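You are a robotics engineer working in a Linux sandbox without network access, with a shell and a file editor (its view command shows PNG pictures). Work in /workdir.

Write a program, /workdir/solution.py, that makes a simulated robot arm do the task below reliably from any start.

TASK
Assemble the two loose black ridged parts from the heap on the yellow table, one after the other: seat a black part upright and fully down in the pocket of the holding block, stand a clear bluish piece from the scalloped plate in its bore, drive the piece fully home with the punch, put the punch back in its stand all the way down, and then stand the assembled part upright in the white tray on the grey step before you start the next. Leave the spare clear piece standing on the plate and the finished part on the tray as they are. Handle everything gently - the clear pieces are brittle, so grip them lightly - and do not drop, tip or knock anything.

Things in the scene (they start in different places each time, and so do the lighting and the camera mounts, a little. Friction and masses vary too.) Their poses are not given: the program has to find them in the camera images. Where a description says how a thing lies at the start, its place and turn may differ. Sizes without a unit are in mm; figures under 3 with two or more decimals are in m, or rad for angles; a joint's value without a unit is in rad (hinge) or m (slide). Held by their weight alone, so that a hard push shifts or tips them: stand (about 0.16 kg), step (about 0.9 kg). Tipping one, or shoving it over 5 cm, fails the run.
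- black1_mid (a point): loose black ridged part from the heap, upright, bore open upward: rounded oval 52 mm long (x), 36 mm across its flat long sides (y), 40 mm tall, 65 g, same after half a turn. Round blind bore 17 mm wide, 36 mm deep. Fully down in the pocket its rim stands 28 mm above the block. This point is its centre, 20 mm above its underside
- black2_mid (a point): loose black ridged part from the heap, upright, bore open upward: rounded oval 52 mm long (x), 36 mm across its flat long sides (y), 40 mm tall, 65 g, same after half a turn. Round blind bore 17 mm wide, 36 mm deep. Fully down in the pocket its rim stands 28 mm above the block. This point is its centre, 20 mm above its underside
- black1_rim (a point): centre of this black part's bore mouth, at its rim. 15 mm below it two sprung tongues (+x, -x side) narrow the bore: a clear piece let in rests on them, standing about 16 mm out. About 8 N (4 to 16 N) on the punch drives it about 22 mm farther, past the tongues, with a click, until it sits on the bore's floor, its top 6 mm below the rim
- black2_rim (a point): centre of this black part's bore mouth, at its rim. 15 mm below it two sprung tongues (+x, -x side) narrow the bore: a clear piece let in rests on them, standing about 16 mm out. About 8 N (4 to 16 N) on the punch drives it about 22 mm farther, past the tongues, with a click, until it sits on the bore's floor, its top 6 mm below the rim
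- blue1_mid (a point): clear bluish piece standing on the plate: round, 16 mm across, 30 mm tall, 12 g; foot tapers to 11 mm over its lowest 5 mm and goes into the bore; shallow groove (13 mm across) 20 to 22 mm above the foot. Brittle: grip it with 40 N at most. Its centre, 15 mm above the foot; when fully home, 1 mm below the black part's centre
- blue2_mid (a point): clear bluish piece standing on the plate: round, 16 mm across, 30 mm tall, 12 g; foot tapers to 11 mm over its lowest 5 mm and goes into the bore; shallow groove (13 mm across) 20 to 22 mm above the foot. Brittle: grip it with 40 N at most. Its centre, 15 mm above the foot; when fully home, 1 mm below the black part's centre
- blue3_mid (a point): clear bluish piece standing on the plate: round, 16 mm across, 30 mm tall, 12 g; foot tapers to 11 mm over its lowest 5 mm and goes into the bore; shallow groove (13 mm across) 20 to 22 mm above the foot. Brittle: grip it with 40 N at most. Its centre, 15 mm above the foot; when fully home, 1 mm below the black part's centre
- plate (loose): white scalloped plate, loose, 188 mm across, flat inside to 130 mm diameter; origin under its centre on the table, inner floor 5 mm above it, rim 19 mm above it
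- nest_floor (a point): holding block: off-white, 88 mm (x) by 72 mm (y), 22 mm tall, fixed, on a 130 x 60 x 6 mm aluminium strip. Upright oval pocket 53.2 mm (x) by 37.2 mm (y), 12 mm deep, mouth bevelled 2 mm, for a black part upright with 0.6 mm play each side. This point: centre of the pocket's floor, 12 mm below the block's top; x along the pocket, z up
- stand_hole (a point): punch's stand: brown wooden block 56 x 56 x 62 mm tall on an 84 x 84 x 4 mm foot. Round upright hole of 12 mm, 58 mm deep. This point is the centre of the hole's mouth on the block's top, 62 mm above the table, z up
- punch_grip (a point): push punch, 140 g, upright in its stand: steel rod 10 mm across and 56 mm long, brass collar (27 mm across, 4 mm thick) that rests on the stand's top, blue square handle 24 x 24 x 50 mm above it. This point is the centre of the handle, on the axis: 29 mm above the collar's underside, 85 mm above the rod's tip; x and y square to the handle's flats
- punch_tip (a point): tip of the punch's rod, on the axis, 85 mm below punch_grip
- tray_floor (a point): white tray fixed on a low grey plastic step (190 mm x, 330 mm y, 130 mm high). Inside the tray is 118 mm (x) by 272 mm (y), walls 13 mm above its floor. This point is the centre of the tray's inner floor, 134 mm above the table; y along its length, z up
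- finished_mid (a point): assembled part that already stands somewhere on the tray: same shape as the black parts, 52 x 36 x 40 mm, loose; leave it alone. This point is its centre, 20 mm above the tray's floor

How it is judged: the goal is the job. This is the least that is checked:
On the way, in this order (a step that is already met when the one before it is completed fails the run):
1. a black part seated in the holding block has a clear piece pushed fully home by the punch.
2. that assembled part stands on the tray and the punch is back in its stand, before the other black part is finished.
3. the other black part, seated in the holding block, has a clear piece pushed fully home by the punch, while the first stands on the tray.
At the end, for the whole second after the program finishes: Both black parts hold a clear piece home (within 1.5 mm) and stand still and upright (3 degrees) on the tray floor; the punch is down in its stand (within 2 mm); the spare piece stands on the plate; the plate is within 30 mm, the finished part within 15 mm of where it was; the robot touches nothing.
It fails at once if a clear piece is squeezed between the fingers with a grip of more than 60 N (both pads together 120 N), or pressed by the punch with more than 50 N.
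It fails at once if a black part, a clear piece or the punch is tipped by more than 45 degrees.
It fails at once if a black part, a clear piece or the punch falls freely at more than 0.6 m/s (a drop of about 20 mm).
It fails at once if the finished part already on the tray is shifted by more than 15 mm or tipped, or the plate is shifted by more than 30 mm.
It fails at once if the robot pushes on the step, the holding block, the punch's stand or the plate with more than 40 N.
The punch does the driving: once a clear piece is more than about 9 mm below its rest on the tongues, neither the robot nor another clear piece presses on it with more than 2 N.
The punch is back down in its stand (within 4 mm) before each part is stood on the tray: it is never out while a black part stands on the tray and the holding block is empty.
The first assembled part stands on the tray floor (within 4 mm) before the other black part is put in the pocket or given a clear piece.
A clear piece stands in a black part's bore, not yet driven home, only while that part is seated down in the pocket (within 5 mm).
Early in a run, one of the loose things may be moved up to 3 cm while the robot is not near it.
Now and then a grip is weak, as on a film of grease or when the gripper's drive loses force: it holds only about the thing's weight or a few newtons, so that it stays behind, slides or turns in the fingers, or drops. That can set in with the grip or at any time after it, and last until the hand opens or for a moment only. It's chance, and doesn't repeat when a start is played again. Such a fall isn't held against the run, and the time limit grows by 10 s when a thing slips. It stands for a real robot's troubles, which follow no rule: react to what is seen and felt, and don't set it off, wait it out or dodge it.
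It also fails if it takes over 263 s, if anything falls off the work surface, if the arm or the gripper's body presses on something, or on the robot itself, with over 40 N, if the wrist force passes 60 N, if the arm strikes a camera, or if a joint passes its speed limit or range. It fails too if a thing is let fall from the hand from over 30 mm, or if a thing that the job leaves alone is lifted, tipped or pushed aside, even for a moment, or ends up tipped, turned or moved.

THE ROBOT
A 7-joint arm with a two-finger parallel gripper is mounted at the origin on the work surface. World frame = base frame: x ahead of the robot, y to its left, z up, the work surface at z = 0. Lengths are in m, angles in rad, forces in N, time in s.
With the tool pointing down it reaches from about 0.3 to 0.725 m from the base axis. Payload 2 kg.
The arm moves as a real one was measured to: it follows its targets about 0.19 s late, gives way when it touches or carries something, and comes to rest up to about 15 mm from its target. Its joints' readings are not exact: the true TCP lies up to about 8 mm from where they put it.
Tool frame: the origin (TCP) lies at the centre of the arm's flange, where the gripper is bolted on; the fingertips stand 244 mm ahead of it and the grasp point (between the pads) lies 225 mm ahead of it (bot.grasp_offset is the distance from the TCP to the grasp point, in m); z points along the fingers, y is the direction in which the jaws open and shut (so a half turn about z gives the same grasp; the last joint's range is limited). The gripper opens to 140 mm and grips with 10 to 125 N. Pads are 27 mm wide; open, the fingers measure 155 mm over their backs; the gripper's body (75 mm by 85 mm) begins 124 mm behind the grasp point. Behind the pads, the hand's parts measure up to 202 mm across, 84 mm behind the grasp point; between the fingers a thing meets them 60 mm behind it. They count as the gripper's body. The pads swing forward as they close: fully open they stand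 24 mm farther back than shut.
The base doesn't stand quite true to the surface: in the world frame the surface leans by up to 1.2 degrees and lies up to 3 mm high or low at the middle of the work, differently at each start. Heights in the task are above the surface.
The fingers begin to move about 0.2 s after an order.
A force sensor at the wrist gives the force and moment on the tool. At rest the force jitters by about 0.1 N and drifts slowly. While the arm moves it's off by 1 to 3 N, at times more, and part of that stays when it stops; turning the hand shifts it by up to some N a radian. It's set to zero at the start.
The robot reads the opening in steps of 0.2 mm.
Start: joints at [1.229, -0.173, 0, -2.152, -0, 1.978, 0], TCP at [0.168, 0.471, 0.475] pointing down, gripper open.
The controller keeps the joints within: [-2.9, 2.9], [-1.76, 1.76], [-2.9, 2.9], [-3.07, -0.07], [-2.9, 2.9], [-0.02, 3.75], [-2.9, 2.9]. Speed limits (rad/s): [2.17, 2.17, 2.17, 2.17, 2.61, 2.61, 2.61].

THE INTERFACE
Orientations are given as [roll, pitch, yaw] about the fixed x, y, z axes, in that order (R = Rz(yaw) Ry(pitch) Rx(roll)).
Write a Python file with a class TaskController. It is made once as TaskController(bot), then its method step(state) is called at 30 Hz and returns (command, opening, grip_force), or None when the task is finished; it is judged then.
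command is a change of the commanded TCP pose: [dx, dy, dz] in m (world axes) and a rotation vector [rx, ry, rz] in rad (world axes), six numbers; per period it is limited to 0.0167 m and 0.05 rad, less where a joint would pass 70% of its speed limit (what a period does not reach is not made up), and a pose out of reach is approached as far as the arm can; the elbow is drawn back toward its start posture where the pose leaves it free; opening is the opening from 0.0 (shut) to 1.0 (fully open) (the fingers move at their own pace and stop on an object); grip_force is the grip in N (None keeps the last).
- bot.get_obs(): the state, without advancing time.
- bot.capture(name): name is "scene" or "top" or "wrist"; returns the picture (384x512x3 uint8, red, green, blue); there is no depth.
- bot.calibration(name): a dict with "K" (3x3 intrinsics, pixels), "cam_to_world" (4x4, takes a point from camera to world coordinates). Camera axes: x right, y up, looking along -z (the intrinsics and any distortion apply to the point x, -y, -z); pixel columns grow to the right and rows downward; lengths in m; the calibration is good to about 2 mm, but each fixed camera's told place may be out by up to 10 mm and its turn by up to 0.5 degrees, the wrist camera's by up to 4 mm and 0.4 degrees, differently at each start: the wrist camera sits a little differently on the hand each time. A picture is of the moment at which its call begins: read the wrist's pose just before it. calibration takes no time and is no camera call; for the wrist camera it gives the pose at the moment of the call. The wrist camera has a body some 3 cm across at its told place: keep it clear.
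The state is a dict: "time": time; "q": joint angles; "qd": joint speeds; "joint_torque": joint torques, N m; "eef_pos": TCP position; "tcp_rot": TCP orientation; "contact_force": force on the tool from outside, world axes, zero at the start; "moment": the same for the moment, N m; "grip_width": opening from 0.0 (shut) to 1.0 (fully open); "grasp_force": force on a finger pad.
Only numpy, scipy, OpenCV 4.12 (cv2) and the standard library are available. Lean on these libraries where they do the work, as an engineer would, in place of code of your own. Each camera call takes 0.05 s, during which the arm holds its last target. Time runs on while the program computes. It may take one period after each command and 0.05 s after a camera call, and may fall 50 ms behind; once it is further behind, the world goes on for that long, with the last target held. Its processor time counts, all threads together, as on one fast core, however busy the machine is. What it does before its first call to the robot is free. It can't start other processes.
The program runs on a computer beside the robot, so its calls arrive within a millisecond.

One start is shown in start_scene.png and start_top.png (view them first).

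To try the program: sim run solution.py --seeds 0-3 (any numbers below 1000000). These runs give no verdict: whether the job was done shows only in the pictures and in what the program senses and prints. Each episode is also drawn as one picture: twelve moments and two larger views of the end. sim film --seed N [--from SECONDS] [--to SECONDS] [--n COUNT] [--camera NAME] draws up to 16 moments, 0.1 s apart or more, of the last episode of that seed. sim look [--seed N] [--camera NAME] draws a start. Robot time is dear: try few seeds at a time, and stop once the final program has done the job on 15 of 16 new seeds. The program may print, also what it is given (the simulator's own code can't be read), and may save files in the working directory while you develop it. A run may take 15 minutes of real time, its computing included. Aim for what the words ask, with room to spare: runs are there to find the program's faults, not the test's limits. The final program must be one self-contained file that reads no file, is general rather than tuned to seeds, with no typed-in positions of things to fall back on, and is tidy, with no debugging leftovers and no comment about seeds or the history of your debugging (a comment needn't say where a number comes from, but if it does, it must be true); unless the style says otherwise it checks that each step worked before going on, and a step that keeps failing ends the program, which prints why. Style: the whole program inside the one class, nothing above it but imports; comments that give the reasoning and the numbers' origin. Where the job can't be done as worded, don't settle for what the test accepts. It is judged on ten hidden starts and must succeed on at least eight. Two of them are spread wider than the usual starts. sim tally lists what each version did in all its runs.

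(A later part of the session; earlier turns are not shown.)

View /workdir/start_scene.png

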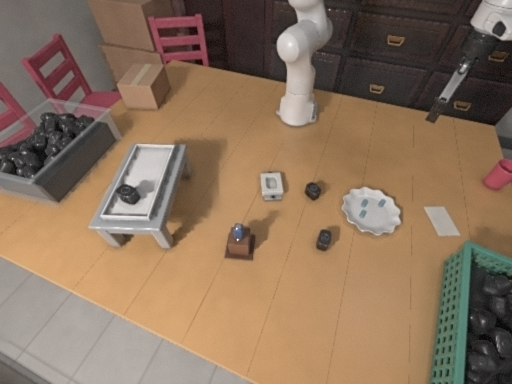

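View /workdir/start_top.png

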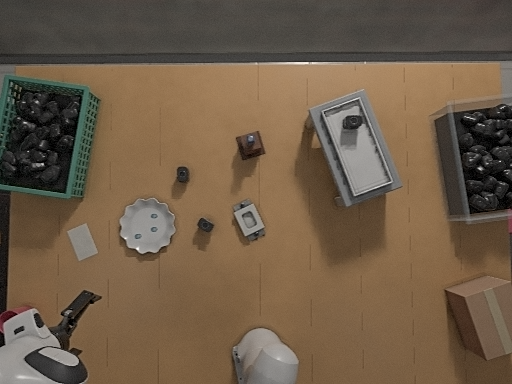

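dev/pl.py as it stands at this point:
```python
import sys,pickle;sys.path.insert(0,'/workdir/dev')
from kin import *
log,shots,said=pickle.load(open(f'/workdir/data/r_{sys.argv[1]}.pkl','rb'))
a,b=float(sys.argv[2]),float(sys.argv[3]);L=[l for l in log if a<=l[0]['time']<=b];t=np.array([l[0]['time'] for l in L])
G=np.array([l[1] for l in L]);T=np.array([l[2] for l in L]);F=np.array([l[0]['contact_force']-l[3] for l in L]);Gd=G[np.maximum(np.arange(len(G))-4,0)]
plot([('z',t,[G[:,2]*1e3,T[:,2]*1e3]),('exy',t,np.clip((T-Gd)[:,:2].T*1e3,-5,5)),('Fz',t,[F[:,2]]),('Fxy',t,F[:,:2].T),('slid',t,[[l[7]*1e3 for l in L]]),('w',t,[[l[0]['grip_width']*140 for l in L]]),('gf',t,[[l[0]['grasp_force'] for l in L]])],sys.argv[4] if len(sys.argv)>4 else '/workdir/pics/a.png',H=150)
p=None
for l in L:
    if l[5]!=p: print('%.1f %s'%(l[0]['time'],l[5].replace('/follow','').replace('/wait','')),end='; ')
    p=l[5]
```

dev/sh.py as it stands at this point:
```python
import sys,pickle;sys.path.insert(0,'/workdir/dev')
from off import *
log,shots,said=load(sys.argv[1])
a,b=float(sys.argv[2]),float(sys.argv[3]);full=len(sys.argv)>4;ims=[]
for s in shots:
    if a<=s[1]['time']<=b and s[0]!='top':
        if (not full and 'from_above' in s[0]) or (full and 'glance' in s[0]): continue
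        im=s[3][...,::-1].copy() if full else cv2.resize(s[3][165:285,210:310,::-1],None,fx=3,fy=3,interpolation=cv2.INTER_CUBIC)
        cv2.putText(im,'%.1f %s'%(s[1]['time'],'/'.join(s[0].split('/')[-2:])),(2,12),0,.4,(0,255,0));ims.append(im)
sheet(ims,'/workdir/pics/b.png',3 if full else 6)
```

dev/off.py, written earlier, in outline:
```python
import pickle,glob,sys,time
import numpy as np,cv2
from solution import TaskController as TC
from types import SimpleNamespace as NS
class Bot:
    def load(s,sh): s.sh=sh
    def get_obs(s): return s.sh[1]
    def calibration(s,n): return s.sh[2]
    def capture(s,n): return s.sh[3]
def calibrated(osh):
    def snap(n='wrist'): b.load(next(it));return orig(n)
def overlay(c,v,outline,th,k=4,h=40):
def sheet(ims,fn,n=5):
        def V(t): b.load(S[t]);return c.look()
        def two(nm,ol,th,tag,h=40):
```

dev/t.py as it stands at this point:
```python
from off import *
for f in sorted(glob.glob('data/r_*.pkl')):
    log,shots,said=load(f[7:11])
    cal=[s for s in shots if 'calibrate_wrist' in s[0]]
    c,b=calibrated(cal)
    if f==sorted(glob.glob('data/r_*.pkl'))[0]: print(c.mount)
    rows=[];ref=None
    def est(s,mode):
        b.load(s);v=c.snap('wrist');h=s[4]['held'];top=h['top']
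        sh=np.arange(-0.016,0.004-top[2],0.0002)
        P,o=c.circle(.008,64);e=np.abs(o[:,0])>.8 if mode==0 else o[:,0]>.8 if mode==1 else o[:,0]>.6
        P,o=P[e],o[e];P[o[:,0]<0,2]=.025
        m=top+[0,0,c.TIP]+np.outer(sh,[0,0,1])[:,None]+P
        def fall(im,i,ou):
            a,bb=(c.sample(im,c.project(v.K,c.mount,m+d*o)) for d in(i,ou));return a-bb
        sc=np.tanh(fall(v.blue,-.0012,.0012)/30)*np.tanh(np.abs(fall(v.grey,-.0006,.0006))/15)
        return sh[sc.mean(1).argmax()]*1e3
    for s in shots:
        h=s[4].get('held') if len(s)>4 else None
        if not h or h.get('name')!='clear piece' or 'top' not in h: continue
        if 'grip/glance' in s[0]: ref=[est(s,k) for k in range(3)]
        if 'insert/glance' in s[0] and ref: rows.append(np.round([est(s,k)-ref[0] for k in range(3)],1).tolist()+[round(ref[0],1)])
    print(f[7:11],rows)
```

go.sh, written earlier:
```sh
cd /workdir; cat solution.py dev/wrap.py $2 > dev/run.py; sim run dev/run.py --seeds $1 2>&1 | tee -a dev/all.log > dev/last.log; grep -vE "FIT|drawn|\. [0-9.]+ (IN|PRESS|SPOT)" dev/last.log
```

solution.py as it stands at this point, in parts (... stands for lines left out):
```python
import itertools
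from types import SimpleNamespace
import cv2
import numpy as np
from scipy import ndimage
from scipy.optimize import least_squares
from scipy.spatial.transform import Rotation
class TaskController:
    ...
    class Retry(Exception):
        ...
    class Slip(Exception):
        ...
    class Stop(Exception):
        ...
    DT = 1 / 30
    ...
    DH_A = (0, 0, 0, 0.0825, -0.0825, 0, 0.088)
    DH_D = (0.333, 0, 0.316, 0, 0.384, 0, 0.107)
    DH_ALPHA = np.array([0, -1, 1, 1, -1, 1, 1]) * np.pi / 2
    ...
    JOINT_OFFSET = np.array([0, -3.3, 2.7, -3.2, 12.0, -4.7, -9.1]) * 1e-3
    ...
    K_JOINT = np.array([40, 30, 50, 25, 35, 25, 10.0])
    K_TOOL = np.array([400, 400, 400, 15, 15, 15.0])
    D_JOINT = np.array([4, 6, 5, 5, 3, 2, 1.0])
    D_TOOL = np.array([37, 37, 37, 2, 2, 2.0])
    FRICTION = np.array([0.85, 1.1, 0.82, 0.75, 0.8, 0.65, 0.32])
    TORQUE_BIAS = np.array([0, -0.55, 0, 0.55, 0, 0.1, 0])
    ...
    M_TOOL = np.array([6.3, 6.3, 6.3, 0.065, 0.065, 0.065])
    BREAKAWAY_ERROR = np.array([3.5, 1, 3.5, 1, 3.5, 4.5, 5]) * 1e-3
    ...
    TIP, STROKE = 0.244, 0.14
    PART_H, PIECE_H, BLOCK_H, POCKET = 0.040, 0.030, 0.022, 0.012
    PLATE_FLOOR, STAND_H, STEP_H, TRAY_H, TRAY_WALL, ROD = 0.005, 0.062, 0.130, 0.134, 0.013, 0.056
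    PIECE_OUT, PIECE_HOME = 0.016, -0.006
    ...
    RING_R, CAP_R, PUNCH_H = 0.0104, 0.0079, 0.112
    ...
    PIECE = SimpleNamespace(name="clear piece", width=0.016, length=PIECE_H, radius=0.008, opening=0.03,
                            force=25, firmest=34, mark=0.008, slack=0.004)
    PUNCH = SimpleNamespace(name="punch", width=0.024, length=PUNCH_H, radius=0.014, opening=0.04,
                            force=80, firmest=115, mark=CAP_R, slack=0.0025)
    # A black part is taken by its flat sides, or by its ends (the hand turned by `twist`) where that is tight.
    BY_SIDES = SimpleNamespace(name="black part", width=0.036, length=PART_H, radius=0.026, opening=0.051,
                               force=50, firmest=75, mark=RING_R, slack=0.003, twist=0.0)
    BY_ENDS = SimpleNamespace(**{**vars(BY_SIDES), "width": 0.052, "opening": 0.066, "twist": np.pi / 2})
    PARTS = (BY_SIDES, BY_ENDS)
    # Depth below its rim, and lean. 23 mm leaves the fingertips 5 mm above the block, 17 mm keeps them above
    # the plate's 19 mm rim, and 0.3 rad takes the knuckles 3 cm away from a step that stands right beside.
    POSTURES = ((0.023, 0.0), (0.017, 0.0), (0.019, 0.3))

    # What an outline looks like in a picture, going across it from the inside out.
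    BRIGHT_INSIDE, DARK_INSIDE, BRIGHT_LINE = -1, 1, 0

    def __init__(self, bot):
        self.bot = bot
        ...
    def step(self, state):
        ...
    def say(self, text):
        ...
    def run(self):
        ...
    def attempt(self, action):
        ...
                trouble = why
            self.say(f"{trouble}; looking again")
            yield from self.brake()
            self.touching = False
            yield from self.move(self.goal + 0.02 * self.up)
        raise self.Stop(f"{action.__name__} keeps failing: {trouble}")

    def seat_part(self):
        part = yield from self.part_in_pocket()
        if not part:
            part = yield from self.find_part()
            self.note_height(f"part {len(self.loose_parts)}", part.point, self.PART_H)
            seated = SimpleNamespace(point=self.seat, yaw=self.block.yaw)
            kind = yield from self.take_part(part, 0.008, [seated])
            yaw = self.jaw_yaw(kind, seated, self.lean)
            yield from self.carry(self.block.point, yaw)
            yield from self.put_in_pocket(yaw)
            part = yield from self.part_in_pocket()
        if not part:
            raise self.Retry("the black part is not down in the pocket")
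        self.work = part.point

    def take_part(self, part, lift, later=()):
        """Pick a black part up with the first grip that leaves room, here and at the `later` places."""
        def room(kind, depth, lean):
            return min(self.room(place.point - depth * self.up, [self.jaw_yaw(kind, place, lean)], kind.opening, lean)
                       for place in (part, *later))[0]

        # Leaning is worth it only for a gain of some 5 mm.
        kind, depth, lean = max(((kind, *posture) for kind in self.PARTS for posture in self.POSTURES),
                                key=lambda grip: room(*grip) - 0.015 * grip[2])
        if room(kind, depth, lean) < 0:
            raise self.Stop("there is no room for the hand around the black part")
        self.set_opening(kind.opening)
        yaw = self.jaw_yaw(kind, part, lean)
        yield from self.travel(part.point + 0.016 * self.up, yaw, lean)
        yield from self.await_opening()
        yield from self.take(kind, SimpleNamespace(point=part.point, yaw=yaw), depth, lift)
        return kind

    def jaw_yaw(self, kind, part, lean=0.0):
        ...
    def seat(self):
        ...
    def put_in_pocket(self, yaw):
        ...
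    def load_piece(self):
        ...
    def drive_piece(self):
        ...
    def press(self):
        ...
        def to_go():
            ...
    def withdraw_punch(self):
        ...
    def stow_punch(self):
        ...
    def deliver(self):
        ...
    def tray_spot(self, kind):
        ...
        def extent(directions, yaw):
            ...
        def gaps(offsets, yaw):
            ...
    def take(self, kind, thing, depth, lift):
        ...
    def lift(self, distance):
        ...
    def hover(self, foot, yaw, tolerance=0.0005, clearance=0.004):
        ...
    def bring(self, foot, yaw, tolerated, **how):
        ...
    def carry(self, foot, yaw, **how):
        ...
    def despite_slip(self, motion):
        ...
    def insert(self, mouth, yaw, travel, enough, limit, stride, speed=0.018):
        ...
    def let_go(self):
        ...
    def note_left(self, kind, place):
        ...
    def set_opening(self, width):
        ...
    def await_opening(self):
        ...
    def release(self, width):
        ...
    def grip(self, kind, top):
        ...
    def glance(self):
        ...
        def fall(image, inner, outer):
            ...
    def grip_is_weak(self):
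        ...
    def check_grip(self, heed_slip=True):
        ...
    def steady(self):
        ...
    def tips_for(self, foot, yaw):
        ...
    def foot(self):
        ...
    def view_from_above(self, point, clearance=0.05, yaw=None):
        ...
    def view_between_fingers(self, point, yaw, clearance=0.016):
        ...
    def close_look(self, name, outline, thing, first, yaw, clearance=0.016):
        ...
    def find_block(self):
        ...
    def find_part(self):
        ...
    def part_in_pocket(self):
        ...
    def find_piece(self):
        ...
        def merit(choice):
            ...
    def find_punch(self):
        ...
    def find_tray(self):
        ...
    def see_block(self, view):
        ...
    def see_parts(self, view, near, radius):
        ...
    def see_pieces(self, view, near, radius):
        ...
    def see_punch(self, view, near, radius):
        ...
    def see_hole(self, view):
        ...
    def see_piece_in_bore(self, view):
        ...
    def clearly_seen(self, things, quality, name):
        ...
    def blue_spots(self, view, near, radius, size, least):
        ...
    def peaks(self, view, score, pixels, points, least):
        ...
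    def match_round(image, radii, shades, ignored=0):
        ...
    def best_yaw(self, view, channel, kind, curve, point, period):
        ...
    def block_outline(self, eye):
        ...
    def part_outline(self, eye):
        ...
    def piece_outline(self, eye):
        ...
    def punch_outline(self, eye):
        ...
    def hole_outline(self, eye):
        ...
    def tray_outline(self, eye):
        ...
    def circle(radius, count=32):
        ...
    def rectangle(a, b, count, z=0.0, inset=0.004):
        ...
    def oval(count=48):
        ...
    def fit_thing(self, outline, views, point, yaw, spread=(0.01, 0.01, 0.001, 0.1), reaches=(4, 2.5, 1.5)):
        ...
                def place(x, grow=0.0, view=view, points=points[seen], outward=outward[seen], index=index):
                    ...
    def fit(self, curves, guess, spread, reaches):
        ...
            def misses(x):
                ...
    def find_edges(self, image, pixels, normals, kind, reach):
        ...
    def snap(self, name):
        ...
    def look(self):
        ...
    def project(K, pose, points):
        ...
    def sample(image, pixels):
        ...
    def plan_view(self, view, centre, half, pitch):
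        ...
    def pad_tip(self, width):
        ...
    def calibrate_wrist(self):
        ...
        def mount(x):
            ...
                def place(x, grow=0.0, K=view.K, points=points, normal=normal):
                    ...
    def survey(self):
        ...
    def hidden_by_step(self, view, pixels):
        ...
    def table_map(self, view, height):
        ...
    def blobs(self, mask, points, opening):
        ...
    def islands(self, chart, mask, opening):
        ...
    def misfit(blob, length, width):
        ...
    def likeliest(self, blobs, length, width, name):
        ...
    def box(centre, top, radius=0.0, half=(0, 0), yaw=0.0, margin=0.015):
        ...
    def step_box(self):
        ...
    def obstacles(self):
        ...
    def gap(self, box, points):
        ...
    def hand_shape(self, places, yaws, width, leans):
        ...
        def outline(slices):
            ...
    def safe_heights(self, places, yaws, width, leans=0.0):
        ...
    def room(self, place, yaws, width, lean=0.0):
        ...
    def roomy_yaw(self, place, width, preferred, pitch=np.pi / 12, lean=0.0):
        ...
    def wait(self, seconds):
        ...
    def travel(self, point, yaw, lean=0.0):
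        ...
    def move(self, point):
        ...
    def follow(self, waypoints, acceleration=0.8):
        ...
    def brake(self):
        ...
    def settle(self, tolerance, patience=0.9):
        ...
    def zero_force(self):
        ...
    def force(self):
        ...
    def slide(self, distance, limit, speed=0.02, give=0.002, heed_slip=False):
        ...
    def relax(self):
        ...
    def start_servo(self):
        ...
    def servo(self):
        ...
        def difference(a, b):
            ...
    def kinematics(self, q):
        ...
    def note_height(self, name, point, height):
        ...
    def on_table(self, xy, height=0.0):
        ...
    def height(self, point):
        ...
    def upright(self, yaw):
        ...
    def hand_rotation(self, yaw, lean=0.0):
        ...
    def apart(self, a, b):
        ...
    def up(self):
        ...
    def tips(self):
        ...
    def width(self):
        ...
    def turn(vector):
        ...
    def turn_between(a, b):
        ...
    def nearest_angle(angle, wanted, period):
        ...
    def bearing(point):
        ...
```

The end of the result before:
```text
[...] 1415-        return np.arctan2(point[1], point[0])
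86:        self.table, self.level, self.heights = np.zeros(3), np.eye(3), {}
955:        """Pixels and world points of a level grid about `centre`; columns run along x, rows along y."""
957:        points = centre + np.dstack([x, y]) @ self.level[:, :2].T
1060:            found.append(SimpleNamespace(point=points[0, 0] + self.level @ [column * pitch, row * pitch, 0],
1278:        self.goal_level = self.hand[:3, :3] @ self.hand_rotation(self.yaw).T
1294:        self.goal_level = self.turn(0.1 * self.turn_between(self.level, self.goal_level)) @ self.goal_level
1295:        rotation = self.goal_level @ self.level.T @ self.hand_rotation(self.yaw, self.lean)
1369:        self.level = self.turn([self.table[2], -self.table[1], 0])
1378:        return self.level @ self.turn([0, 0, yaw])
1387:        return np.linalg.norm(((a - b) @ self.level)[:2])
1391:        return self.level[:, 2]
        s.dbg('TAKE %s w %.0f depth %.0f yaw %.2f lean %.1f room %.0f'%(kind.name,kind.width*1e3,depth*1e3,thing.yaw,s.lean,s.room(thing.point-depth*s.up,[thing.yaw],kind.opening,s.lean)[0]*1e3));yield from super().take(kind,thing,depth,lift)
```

```bash
cd /workdir && bash dev/go.sh 131; grep -E "TAKE|SPOT| IN |PRESS|deliver|in_pocket" dev/last.log
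```

```text
seed 131: ran (184.98 s, 0.38 s of it while the program computed)
  peaks (forces smoothed over 0.04 s; joint_speed as a share of its limit): {'wrist_N': 13.33, 'joint_speed': 0.46}
  printed:
    id 4258
    [ 183.5 s] both parts are assembled and stand on the tray
1 run
      . 19.7 TAKE black part w 36 depth 19 yaw -0.32 lean 0.3 room 12
      . 28.3 IN black part [  0.5  -0.3 -10.7] slid 0.2
      . 34.7 FIT part_in_pocket part q 1.00 d [-0.8  0.8  0. ] h 50.0 at [ 508. -137.]
      . 40.7 TAKE clear piece w 16 depth 13 yaw 0.57 lean 0.0 room -67
      . 49.3 IN clear piece [  0.1  -0.2 -14. ] slid -1.8
      . 57.3 TAKE punch w 24 depth 47 yaw 1.25 lean 0.0 room 12
      . 67.7 PRESS [ 0.4 -0.3 -7.3] F 12.4
      . 76.4 IN punch [  0.2   0.1 -56.1] slid 0.0
      . 82.8 FIT part_in_pocket part q 0.98 d [-0.7  0.5  0. ] h 49.9 at [ 508. -138.]
      . 87.8 TAKE black part w 36 depth 19 yaw -0.35 lean 0.3 room 3
      . 91.1 SPOT [-8.  0.] others [[72.0, -5.0]]
      . 97.0 FIT deliver part q 0.88 d [ 0.5  0.2 -0. ] h 174.8 at [ 551. -271.]
      . 107.5 TAKE black part w 36 depth 19 yaw -0.97 lean 0.3 room 12
      . 116.6 IN black part [  0.7  -0.  -11.5] slid -0.4
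      . 123.0 FIT part_in_pocket part q 1.00 d [-0.6  0.8  0.1] h 50.1 at [ 508. -137.]
      . 128.8 TAKE clear piece w 16 depth 13 yaw 0.57 lean 0.0 room -70
      . 137.3 IN clear piece [  0.   -0.1 -13.9] slid -1.8
      . 145.4 TAKE punch w 24 depth 47 yaw 1.25 lean 0.0 room 12
      . 155.5 PRESS [ 0.6 -0.3 -7.3] F 10.9
      . 164.1 IN punch [  0.3   0.1 -56.1] slid 0.0
      . 168.0 FIT part_in_pocket part q 0.98 d [-0.6  0.7  0. ] h 50.0 at [ 509. -137.]
      . 173.0 TAKE black part w 36 depth 19 yaw -0.35 lean 0.3 room 3
      . 176.4 SPOT [-92.  -0.] others [[72.0, -5.0], [-6.0, -1.0]]
      . 182.6 FIT deliver part q 0.91 d [ 0.8  0.1 -0.2] h 174.9 at [ 473. -302.]
```

```bash
cd /workdir && timeout 100 python3 dev/pl.py 4258 24 34 >/dev/null; timeout 100 python3 dev/pl.py 4258 85 98 pics/c.png; timeout 100 python3 dev/sh.py 4258 27.5 35; sim film --seed 131 --from 84 --to 99 --n 12
```

View /workdir/pics/a.png

View /workdir/pics/c.png

```text
85.0 attempt/deliver/take_part/travel; 87.8 attempt/deliver/take_part/take/take; 88.1 attempt/deliver/take_part/take/take/settle; 88.3 attempt/deliver/take_part/take/take/zero_force; 88.5 attempt/deliver/take_part/take/take/slide; 89.3 attempt/deliver/take_part/take/take/settle; 89.5 attempt/deliver/take_part/take/take/zero_force; 89.7 attempt/deliver/take_part/take/take/grip; 90.3 attempt/deliver/take_part/take/take/lift/slide; 90.6 attempt/deliver/take_part/take/take/lift; 90.7 attempt/deliver/take_part/take/take/lift/slide; 91.1 attempt/deliver/carry/bring/hover/travel; 94.0 attempt/deliver/carry/bring/hover/settle; 94.2 attempt/deliver/carry/bring/hover/settle; 94.4 attempt/deliver/zero_force; 94.6 attempt/deliver/slide; 95.5 attempt/deliver/let_go/relax; 95.8 attempt/deliver/let_go/release/await_opening; 96.2 attempt/deliver/let_go/move; 96.7 attempt/deliver/settle; 96.8 attempt/deliver/settle; 97.0 attempt/seat_part/find_part/view_from_above/travel; picture: /workdir/pics/part_1_131.png
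```

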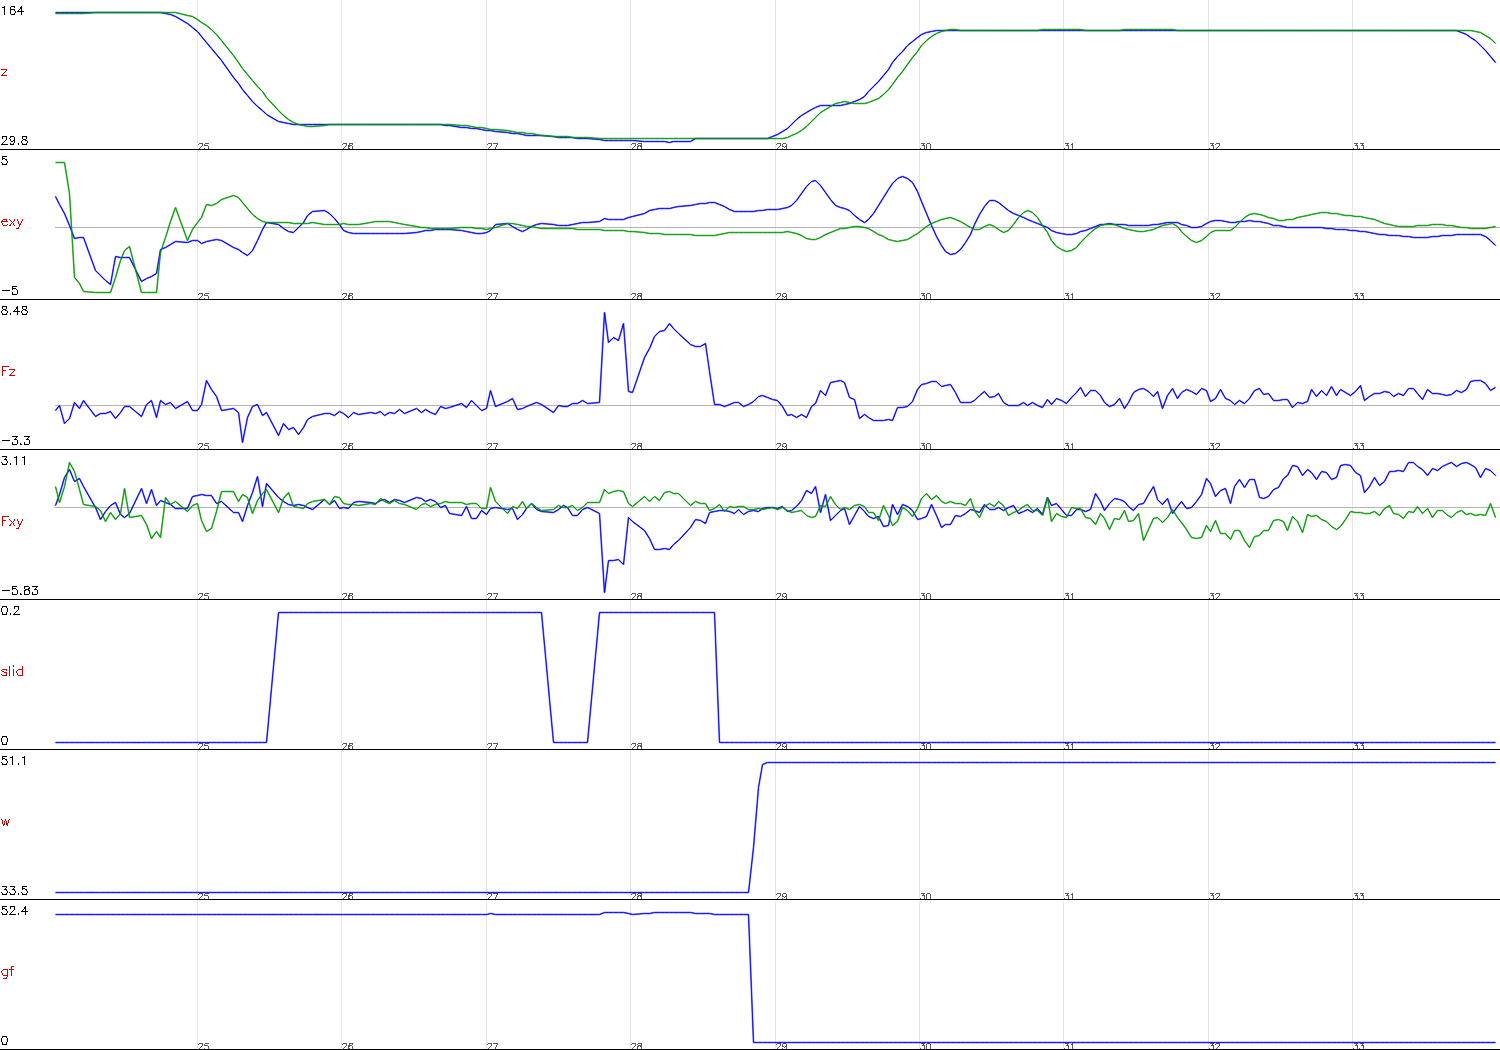

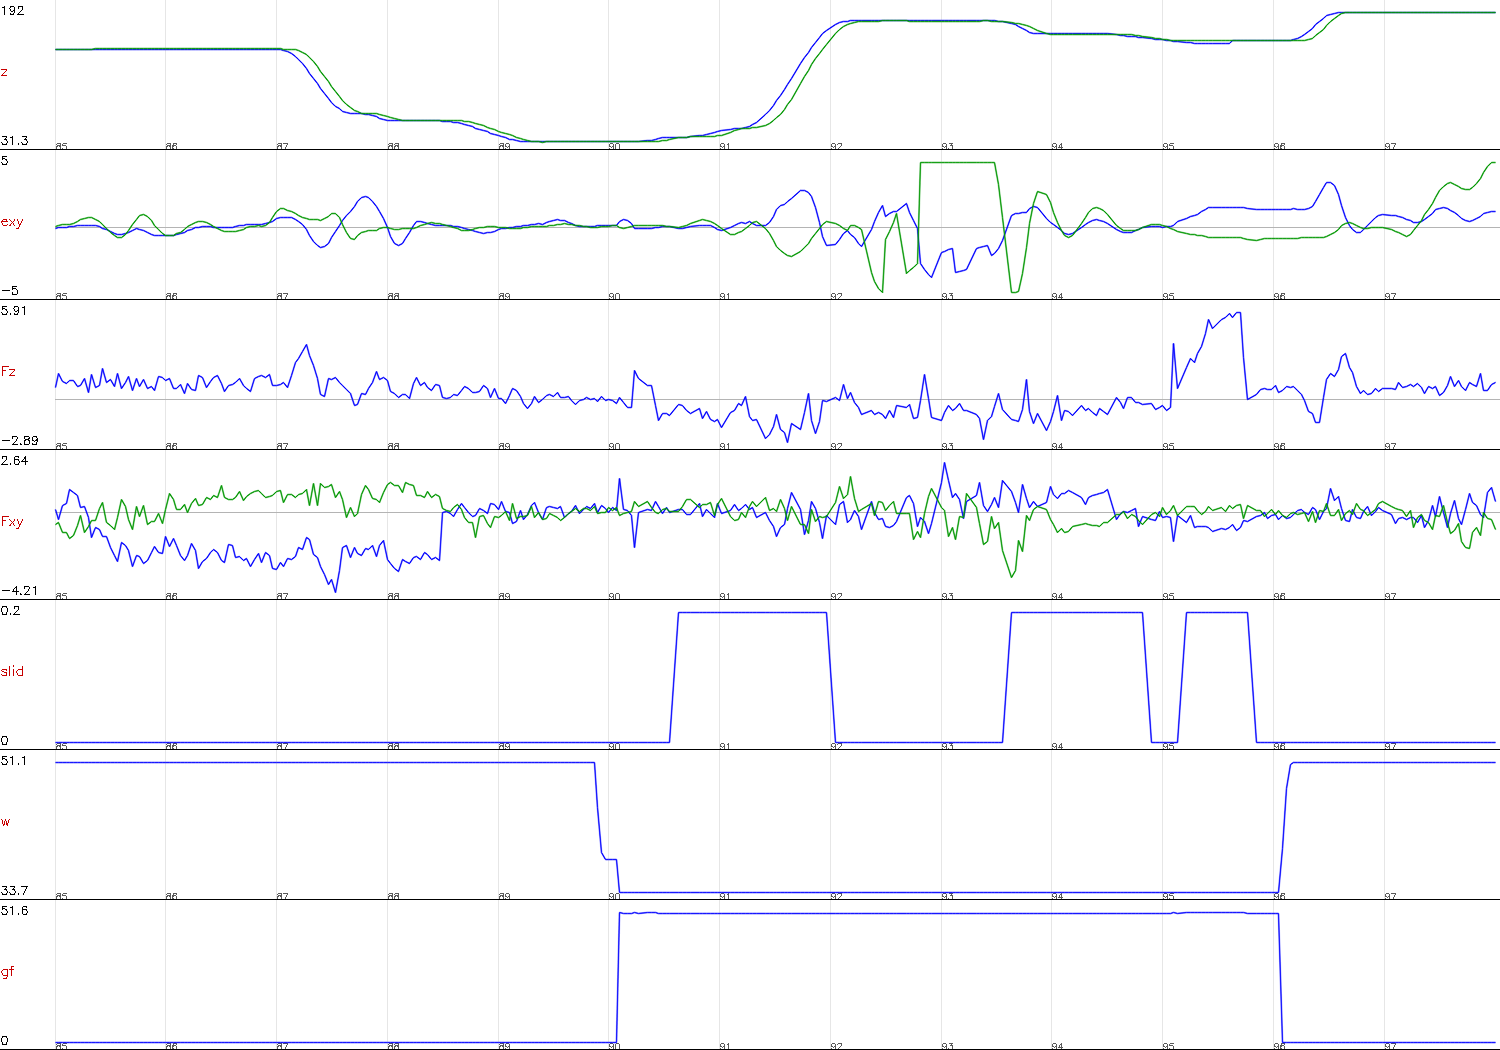

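```bash
cd /workdir && cat > dev/ed.py <<'E'
s=open('solution.py').read()
def rep(a,b,n=1):
    global s
    assert s.count(a)==n,(s.count(a),a)
    s=s.replace(a,b)
rep("and 0.3 rad takes the knuckles 3 cm away","and 0.4 rad takes the knuckles 4 cm away")
rep("(0.019, 0.3))","(0.018, 0.4))")
rep("room(*grip) - 0.015 * grip[2]","room(*grip) - 0.012 * grip[2]")
a=s.index('    def seat_part');b=s.index('    def take_part')
s=s[:a]+'''    def seat_part(self):
        part = (yield from self.part_in_pocket()) or (yield from self.find_part())
        if np.linalg.norm(part.point - self.seat) > 0.004:
            if not self.retries:
                self.note_height(f"part {len(self.loose_parts)}", part.point, self.PART_H)
            seated = SimpleNamespace(point=self.seat, yaw=self.block.yaw)
            kind = yield from self.take_part(part, 0.008, [seated])
            yaw = self.jaw_yaw(kind, seated, self.lean)
            yield from self.carry(self.block.point, yaw)
            yield from self.put_in_pocket(yaw)
            part = yield from self.part_in_pocket()
        if not part:
            raise self.Retry("the black part is not seen down in the pocket")
        self.work = part.point

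'''+s[b:]
open('solution.py','w').write(s)
E
python3 dev/ed.py
cat > dev/inj.py <<'E'

_W=TaskController
class TaskController(_W):
    # (held name, phase, nth grip of that name/phase, delay in phase, kind)
    PLAN=[['black part','seat_part/carry',0.9,'weak',0],['clear piece','load_piece/carry',2.0,'weak',0],['punch','drive_piece/bring',1.5,'weak',0],
          ['black part','deliver/carry',1.2,'weak',0],['black part','seat_part/carry',0.0,'drop',1]]
    _act=None;_t0=None;_ph=None
    def step(s,st):
        r=super().step(st)
        if r is None: return r
        c,o,f=r;t=st['time'];ph=s._log[-1][5]
        if s._act:
            k,t0=s._act
            if k=='weak':
                if o>0: s._act=None
                else: f=10
            elif t<t0+0.3: o=s._w+0.05
            else: s._act=None
        elif s.held:
            for p in s.PLAN:
                if p[0]==s.held.name and p[1] in ph and p[4]==(not s.loose_parts):
                    if s._ph is not p: s._ph,s._t0=p,t
                    if t>=s._t0+p[2]:
                        s._act=(p[3],t);s._w=st['grip_width'];s.PLAN.remove(p);print('INJECT',round(t,1),p)
                    break
        return c,o,f
E
bash dev/go.sh 111 dev/inj.py; grep -E "TAKE|SPOT| IN |PRESS" dev/last.log
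```

```text
seed 111: ran (175.37 s, 0.35 s of it while the program computed)
  peaks (forces smoothed over 0.04 s; joint_speed as a share of its limit): {'wrist_N': 13.35, 'joint_speed': 0.43}
  printed:
    id e842
    INJECT 22.7 ['black part', 'seat_part/carry', 0.9, 'weak', 0]
    INJECT 42.1 ['clear piece', 'load_piece/carry', 2.0, 'weak', 0]
    [  43.0 s] the clear piece slips: 10 N, slid 1 mm
    INJECT 59.6 ['punch', 'drive_piece/bring', 1.5, 'weak', 0]
    INJECT 84.5 ['black part', 'deliver/carry', 1.2, 'weak', 0]
    INJECT 98.9 ['black part', 'seat_part/carry', 0.0, 'drop', 1]
    [  99.1 s] the black part slips: 5 N, slid -1 mm
    [  99.5 s] the black part slipped out of the fingers; looking again
    [ 173.9 s] both parts are assembled and stand on the tray
1 run
      . 18.6 TAKE black part w 36 depth 23 yaw -0.73 lean 0.0 room 12
      . 27.7 IN black part [  0.6   0.  -13.4] slid -0.6
      . 37.1 TAKE clear piece w 16 depth 13 yaw 0.49 lean 0.0 room -59
      . 45.5 IN clear piece [  0.2  -0.1 -14. ] slid 0.4
      . 53.1 TAKE punch w 24 depth 47 yaw 1.66 lean 0.0 room 6
      . 63.0 PRESS [ 0.2  0.4 -6.8] F 12.6
      . 70.5 IN punch [  0.4  -0.4 -56.1] slid 0.0
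      . 79.7 TAKE black part w 36 depth 23 yaw 0.15 lean 0.0 room 12
      . 83.2 SPOT [-20.  16.] others [[55.0, 7.0]]
      . 95.7 TAKE black part w 36 depth 23 yaw 1.38 lean 0.0 room 12
      . 105.7 TAKE black part w 36 depth 23 yaw 1.37 lean 0.0 room 12
      . 114.1 IN black part [  0.   -0.2 -11.4] slid -1.0
      . 123.3 TAKE clear piece w 16 depth 13 yaw 0.74 lean 0.0 room -72
      . 131.7 IN clear piece [  0.1  -0.  -14.6] slid -0.8
      . 139.8 TAKE punch w 24 depth 47 yaw 1.66 lean 0.0 room 6
      . 149.7 PRESS [ 0.4  0.2 -6.9] F 11.2
      . 157.4 IN punch [  0.6  -0.3 -56.1] slid 0.0
      . 163.5 TAKE black part w 36 depth 23 yaw 0.15 lean 0.0 room 12
      . 167.0 SPOT [-96. -16.] others [[55.0, 7.0], [-20.0, 15.0]]
```

```bash
cd /workdir && timeout 100 python3 - <<'E'
import pickle,numpy as np
log,shots,said=pickle.load(open('data/r_e842.pkl','rb'))
for a,b in((22.5,28),(41.9,46),(59.4,71),(84.3,89)):
    print([(round(l[0]['time'],1),round(float(l[0]['grasp_force']))) for l in log if a<l[0]['time']<b][::6])
E
```

```text
[(22.5, 51), (22.8, 51), (23.0, 51), (23.3, 51), (23.5, 51), (23.7, 51), (24.0, 51), (24.2, 51), (24.4, 51), (24.7, 51), (24.9, 51), (25.2, 51), (25.4, 51), (25.6, 51), (25.9, 51), (26.1, 51), (26.3, 51), (26.6, 27), (26.8, 26), (27.1, 26), (27.3, 26), (27.5, 26), (27.8, 26)]
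[(41.9, 25), (42.1, 25), (42.4, 25), (42.6, 25), (42.9, 25), (43.1, 1), (43.4, 13), (43.6, 13), (43.9, 13), (44.1, 13), (44.3, 13), (44.6, 13), (44.8, 13), (45.0, 13), (45.3, 13), (45.5, 13), (45.8, 13), (46.0, 36)]
[(59.4, 79), (59.7, 77), (59.9, 77), (60.1, 77), (60.4, 77), (60.6, 77), (60.9, 77), (61.1, 78), (61.3, 78), (61.6, 78), (61.8, 77), (62.0, 77), (62.3, 77), (62.5, 76), (62.8, 77), (63.0, 77), (63.2, 77), (63.5, 76), (63.7, 76), (64.0, 76), (64.2, 76), (64.5, 76), (64.7, 76), (64.9, 76), (65.2, 76), (65.4, 76), (65.7, 76), (65.9, 76), (66.2, 76), (66.4, 76), (66.7, 76), (66.9, 76), (67.1, 76), (67.4, 76), (67.6, 76), (67.8, 76), (68.1, 76), (68.3, 76), (68.6, 76), (68.8, 76), (69.0, 76), (69.3, 76), (69.5, 76), (69.7, 76), (70.0, 76), (70.2, 76), (70.5, 76), (70.7, 76), (70.9, 78)]
[(84.3, 51), (84.6, 51), (84.8, 51), (85.1, 51), (85.3, 51), (85.5, 51), (85.8, 51), (86.0, 51), (86.2, 51), (86.5, 51), (86.7, 51), (87.0, 51), (87.2, 51), (87.4, 51), (87.7, 52), (87.9, 51), (88.1, 0), (88.3, 0), (88.5, 0), (88.7, 0), (88.9, 0)]
```

```bash
cd /workdir && cat > dev/inj.py <<'E'

_W=TaskController
class TaskController(_W):
    PLAN=[['black part','seat_part/carry',1.3,'weak',0],['clear piece','load_piece/carry',2.2,'weak',0],['punch','drive_piece/bring',1.5,'weak',0],
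          ['black part','deliver/carry',0.5,'weak',0],['punch','withdraw_punch',0.15,'loose',1]]
    _act=None;_t0=None;_ph=None
    def step(s,st):
        if s._act and s._act[0]=='weak':
            st=dict(st,grasp_force=8.0);g=s.bot.get_obs
            s.bot.get_obs=lambda: dict(g(),grasp_force=8.0)
        r=super().step(st)
        s.bot.__dict__.pop('get_obs',None)
        if r is None: return r
        c,o,f=r;t=st['time'];ph=s._log[-1][5]
        if s._act:
            k,t0=s._act
            if o>0: s._act=None
            elif k=='loose': o=s._w+0.022
        elif s.held:
            for p in s.PLAN:
                if p[0]==s.held.name and p[1] in ph and p[4]==(not s.loose_parts):
                    if s._ph is not p: s._ph,s._t0=p,t
                    if t>=s._t0+p[2]:
                        s._act=(p[3],t);s._w=st['grip_width'];s.PLAN.remove(p);print('INJECT',round(t,1),p)
                    break
        return c,o,f
E
bash dev/go.sh 100 dev/inj.py; grep -E "TAKE|SPOT| IN |PRESS" dev/last.log; sim tally | tail -3
```

```text
seed 100: ran (217.23 s, 0.43 s of it while the program computed)
  peaks (forces smoothed over 0.04 s; joint_speed as a share of its limit): {'wrist_N': 13.47, 'joint_speed': 0.49}
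  printed:
    id 3fab
    INJECT 23.6 ['black part', 'seat_part/carry', 1.3, 'weak', 0]
    [  23.6 s] the black part slips: 8 N, slid -0 mm
    INJECT 39.8 ['clear piece', 'load_piece/carry', 2.2, 'weak', 0]
    [  39.9 s] the clear piece slips: 8 N, slid -0 mm
    [  43.7 s] the clear piece is set down for a fresh grip; looking again
    INJECT 68.2 ['punch', 'drive_piece/bring', 1.5, 'weak', 0]
    [  68.3 s] the punch slips: 8 N, slid -0 mm
    [  77.3 s] the clear piece is not home yet; looking again
    INJECT 116.0 ['black part', 'deliver/carry', 0.5, 'weak', 0]
    [ 116.0 s] the black part slips: 8 N, slid 0 mm
    [ 121.3 s] the black part is set down for a fresh grip; looking again
    [ 172.2 s] the punch slips: 52 N, slid 0 mm
    [ 173.4 s] the punch did not come up with the fingers; looking again
    INJECT 187.5 ['punch', 'withdraw_punch', 0.15, 'loose', 1]
    [ 187.8 s] the punch slips: 3 N, slid -0 mm
    [ 188.6 s] the punch slips: 0 N, slid 9 mm
    [ 215.6 s] both parts are assembled and stand on the tray
1 run
      . 19.1 TAKE black part w 36 depth 23 yaw 0.05 lean 0.0 room 12
      . 27.5 IN black part [  0.5  -0.1 -11.2] slid 0.6
      . 34.6 TAKE clear piece w 16 depth 13 yaw 0.70 lean 0.0 room -74
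      . 47.0 TAKE clear piece w 16 depth 13 yaw 0.03 lean 0.0 room 12
      . 54.2 IN clear piece [ -0.1   0.2 -15. ] slid -1.0
      . 61.4 TAKE punch w 24 depth 47 yaw 0.60 lean 0.0 room 12
      . 75.7 IN punch [  0.4  -0.1 -56. ] slid 0.0
      . 81.2 TAKE punch w 24 depth 47 yaw 0.59 lean 0.0 room 12
      . 91.2 PRESS [ 0.2 -0.5 -7.2] F 11.4
      . 100.0 IN punch [  0.3  -0.  -56.1] slid 0.0
      . 112.0 TAKE black part w 36 depth 23 yaw -0.47 lean 0.0 room 12
      . 115.4 SPOT [72. 16.] others [[-30.0, -11.0]]
      . 120.2 IN black part [  0.5  -0.1 -12. ] slid 0.6
      . 123.0 TAKE black part w 36 depth 23 yaw -0.45 lean 0.0 room 12
      . 126.5 SPOT [72. 16.] others [[-30.0, -11.0]]
      . 137.7 TAKE black part w 36 depth 23 yaw 0.17 lean 0.0 room 12
      . 146.1 IN black part [  0.4  -0.2 -11.5] slid 0.2
      . 153.0 TAKE clear piece w 16 depth 13 yaw 0.70 lean 0.0 room -65
      . 161.7 IN clear piece [ -0.2   0.1 -14.9] slid -1.0
      . 169.0 TAKE punch w 24 depth 47 yaw 0.60 lean 0.0 room 12
      . 177.3 TAKE punch w 24 depth 47 yaw 0.60 lean 0.0 room 12
      . 187.4 PRESS [ 0.3 -0.6 -7.6] F 12.4
      . 199.7 IN punch [  0.2   0.  -53.7] slid 0.4
      . 204.4 TAKE black part w 36 depth 23 yaw -0.47 lean 0.0 room 12
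      . 207.9 SPOT [-96.  16.] others [[-30.0, -10.0], [73.0, 16.0]]
version 12, dev/run.py: 1 runs, on seeds 111; peak wrist force 13 N, highest fall 4 mm, largest shift of a thing to be left alone 0 mm
version 13, dev/run.py: 1 runs, on seeds 100; peak wrist force 14 N, highest fall 2 mm, largest shift of a thing to be left alone 0 mm
The program as it stands hasn't run.
```

```bash
cd /workdir && cat > dev/t.py <<'E'
from off import *
fs=sorted(glob.glob('data/t_*.pkl'));d=pickle.load(open(fs[0],'rb'));print(type(d),len(d),[type(x) for x in d] if not isinstance(d,dict) else d.keys())
E
timeout 100 python3 dev/t.py; cat dev/probe1.py; ls pics | tail -5
```

```bash
cd /workdir && grep drawn dev/last.log
```

```text
<class 'tuple'> 4 [<class 'str'>, <class 'dict'>, <class 'dict'>, <class 'numpy.ndarray'>]
import numpy as np, pickle
class TaskController:
    def __init__(s, bot): s.bot=bot
    def step(s, st):
        c=s.bot.calibration('top');im=s.bot.capture('top');k='%04x'%(int(im.astype(np.int64).sum())%65536);print(k)
        pickle.dump(('top',st,c,im),open('/workdir/data/t_%s.pkl'%k,'wb'))
look_3.png
look_4.png
part_0_8.png
part_1_131.png
tops.png
```

```text
seed 100 drawn, picture: /workdir/pics/film_83_100.png
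```

View /workdir/pics/film_83_100.png

```bash
cd /workdir && cat > dev/t.py <<'E'
from off import *
import collections
fs=sorted(glob.glob('data/t_*.pkl'));bad=collections.Counter();P=[]
def sv(d,im):
    b=Bot();b.load(d[:3]+(im,));c=TC(b);c.survey()
    lp=sorted([p[:2] for p in c.loose_parts],key=lambda p:p[0]+.37*p[1])
    return np.array([c.tray.point[:2],c.plate[:2],c.block.point[:2],c.hole[:2]]+lp)
for f in fs:
    d=pickle.load(open(f,'rb'));ref=sv(d,d[3]);P.append(ref);L=(d[3]/255.)**2.2
    for nm,g in dict(dark=(.45,.45,.45),bright=(1.6,1.6,1.6),warm=(1.12,1,.85),cool=(.88,1,1.18)).items():
        im=np.uint8(np.clip(L*g,0,1)**(1/2.2)*255)
        try:
            r=sv(d,im);e=np.linalg.norm(r-ref,axis=1)
            e[4:]=min(e[4:].max(),np.linalg.norm(r[[5,4]]-ref[4:],axis=1).max())
            if e.max()>.015: bad[nm]+=1;print(f,nm,e*1e3)
        except TC.Stop as w: bad[nm]+=1;print(f,nm,w)
print(bad);P=np.array(P);r=np.linalg.norm(P,axis=2);print(P.min(0).T,P.max(0).T,r.min(0),r.max(0),sep='\n')
E
timeout 900 python3 dev/t.py
```

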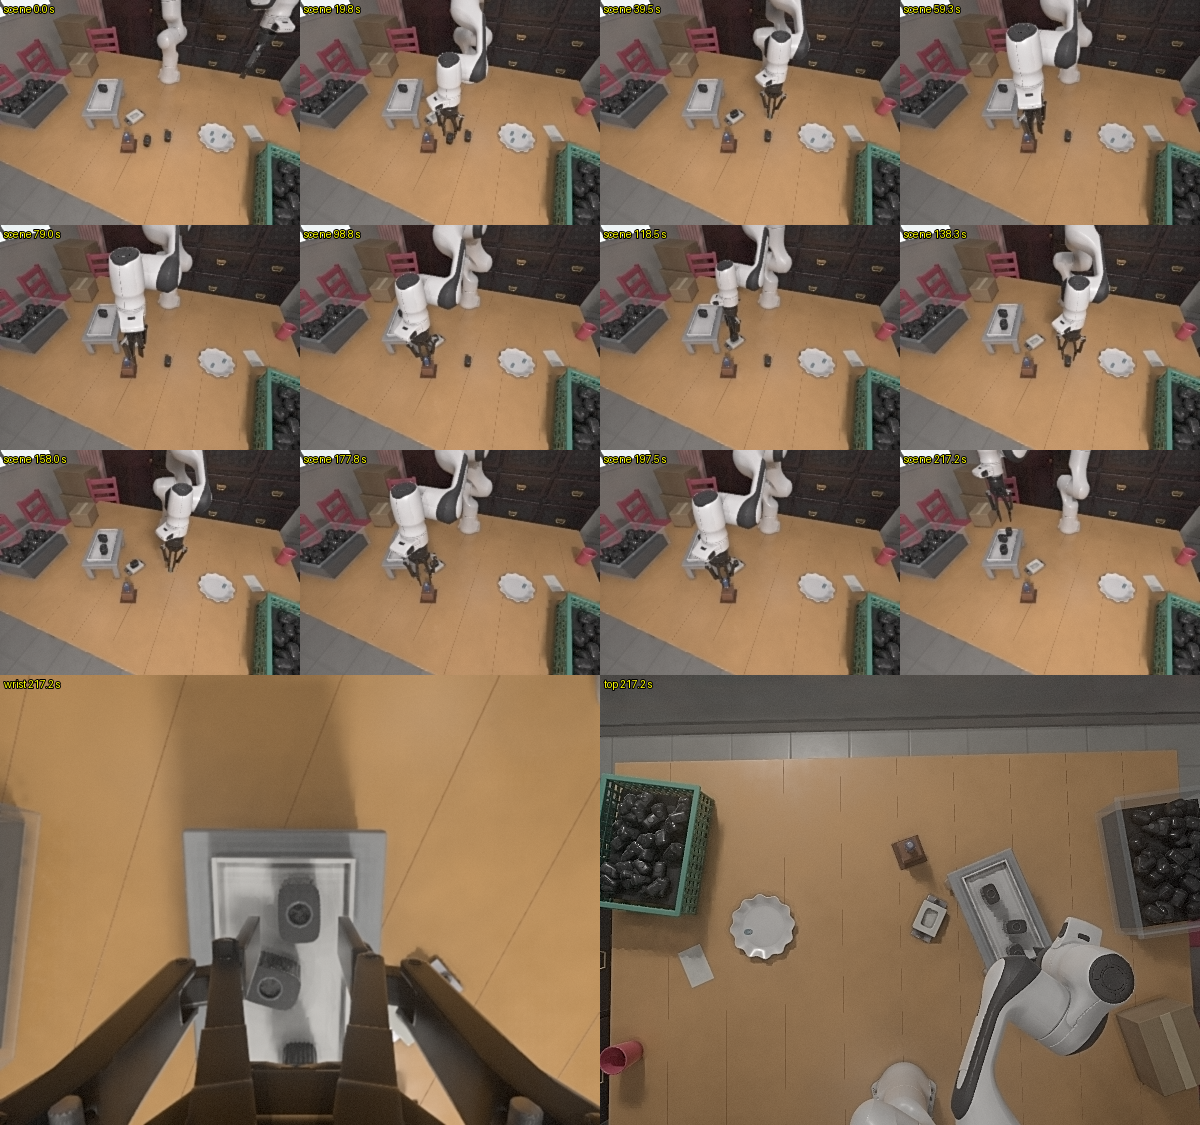

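```text
data/t_1ef0.pkl warm the stand is not to be seen
data/t_2711.pkl warm the stand is not to be seen
data/t_3fab.pkl warm the stand is not to be seen
data/t_4358.pkl warm the stand is not to be seen
data/t_6ce5.pkl warm the stand is not to be seen
data/t_6ce5.pkl cool [ 0.85  0.98  3.16 15.11  1.    1.  ]
data/t_dcc3.pkl warm the stand is not to be seen
data/t_e5a8.pkl warm the stand is not to be seen
data/t_e5a8.pkl cool two loose black parts are not to be seen
Counter({'warm': 7, 'cool': 2})
[[ 0.4   0.34  0.41  0.53  0.42  0.48]
 [-0.44  0.23 -0.18 -0.18  0.02  0.03]]
[[ 0.64  0.59  0.6   0.71  0.66  0.71]
 [-0.2   0.45  0.1   0.09  0.26  0.27]]
[0.53 0.46 0.42 0.53 0.46 0.52]
[0.72 0.69 0.6  0.71 0.67 0.71]
```

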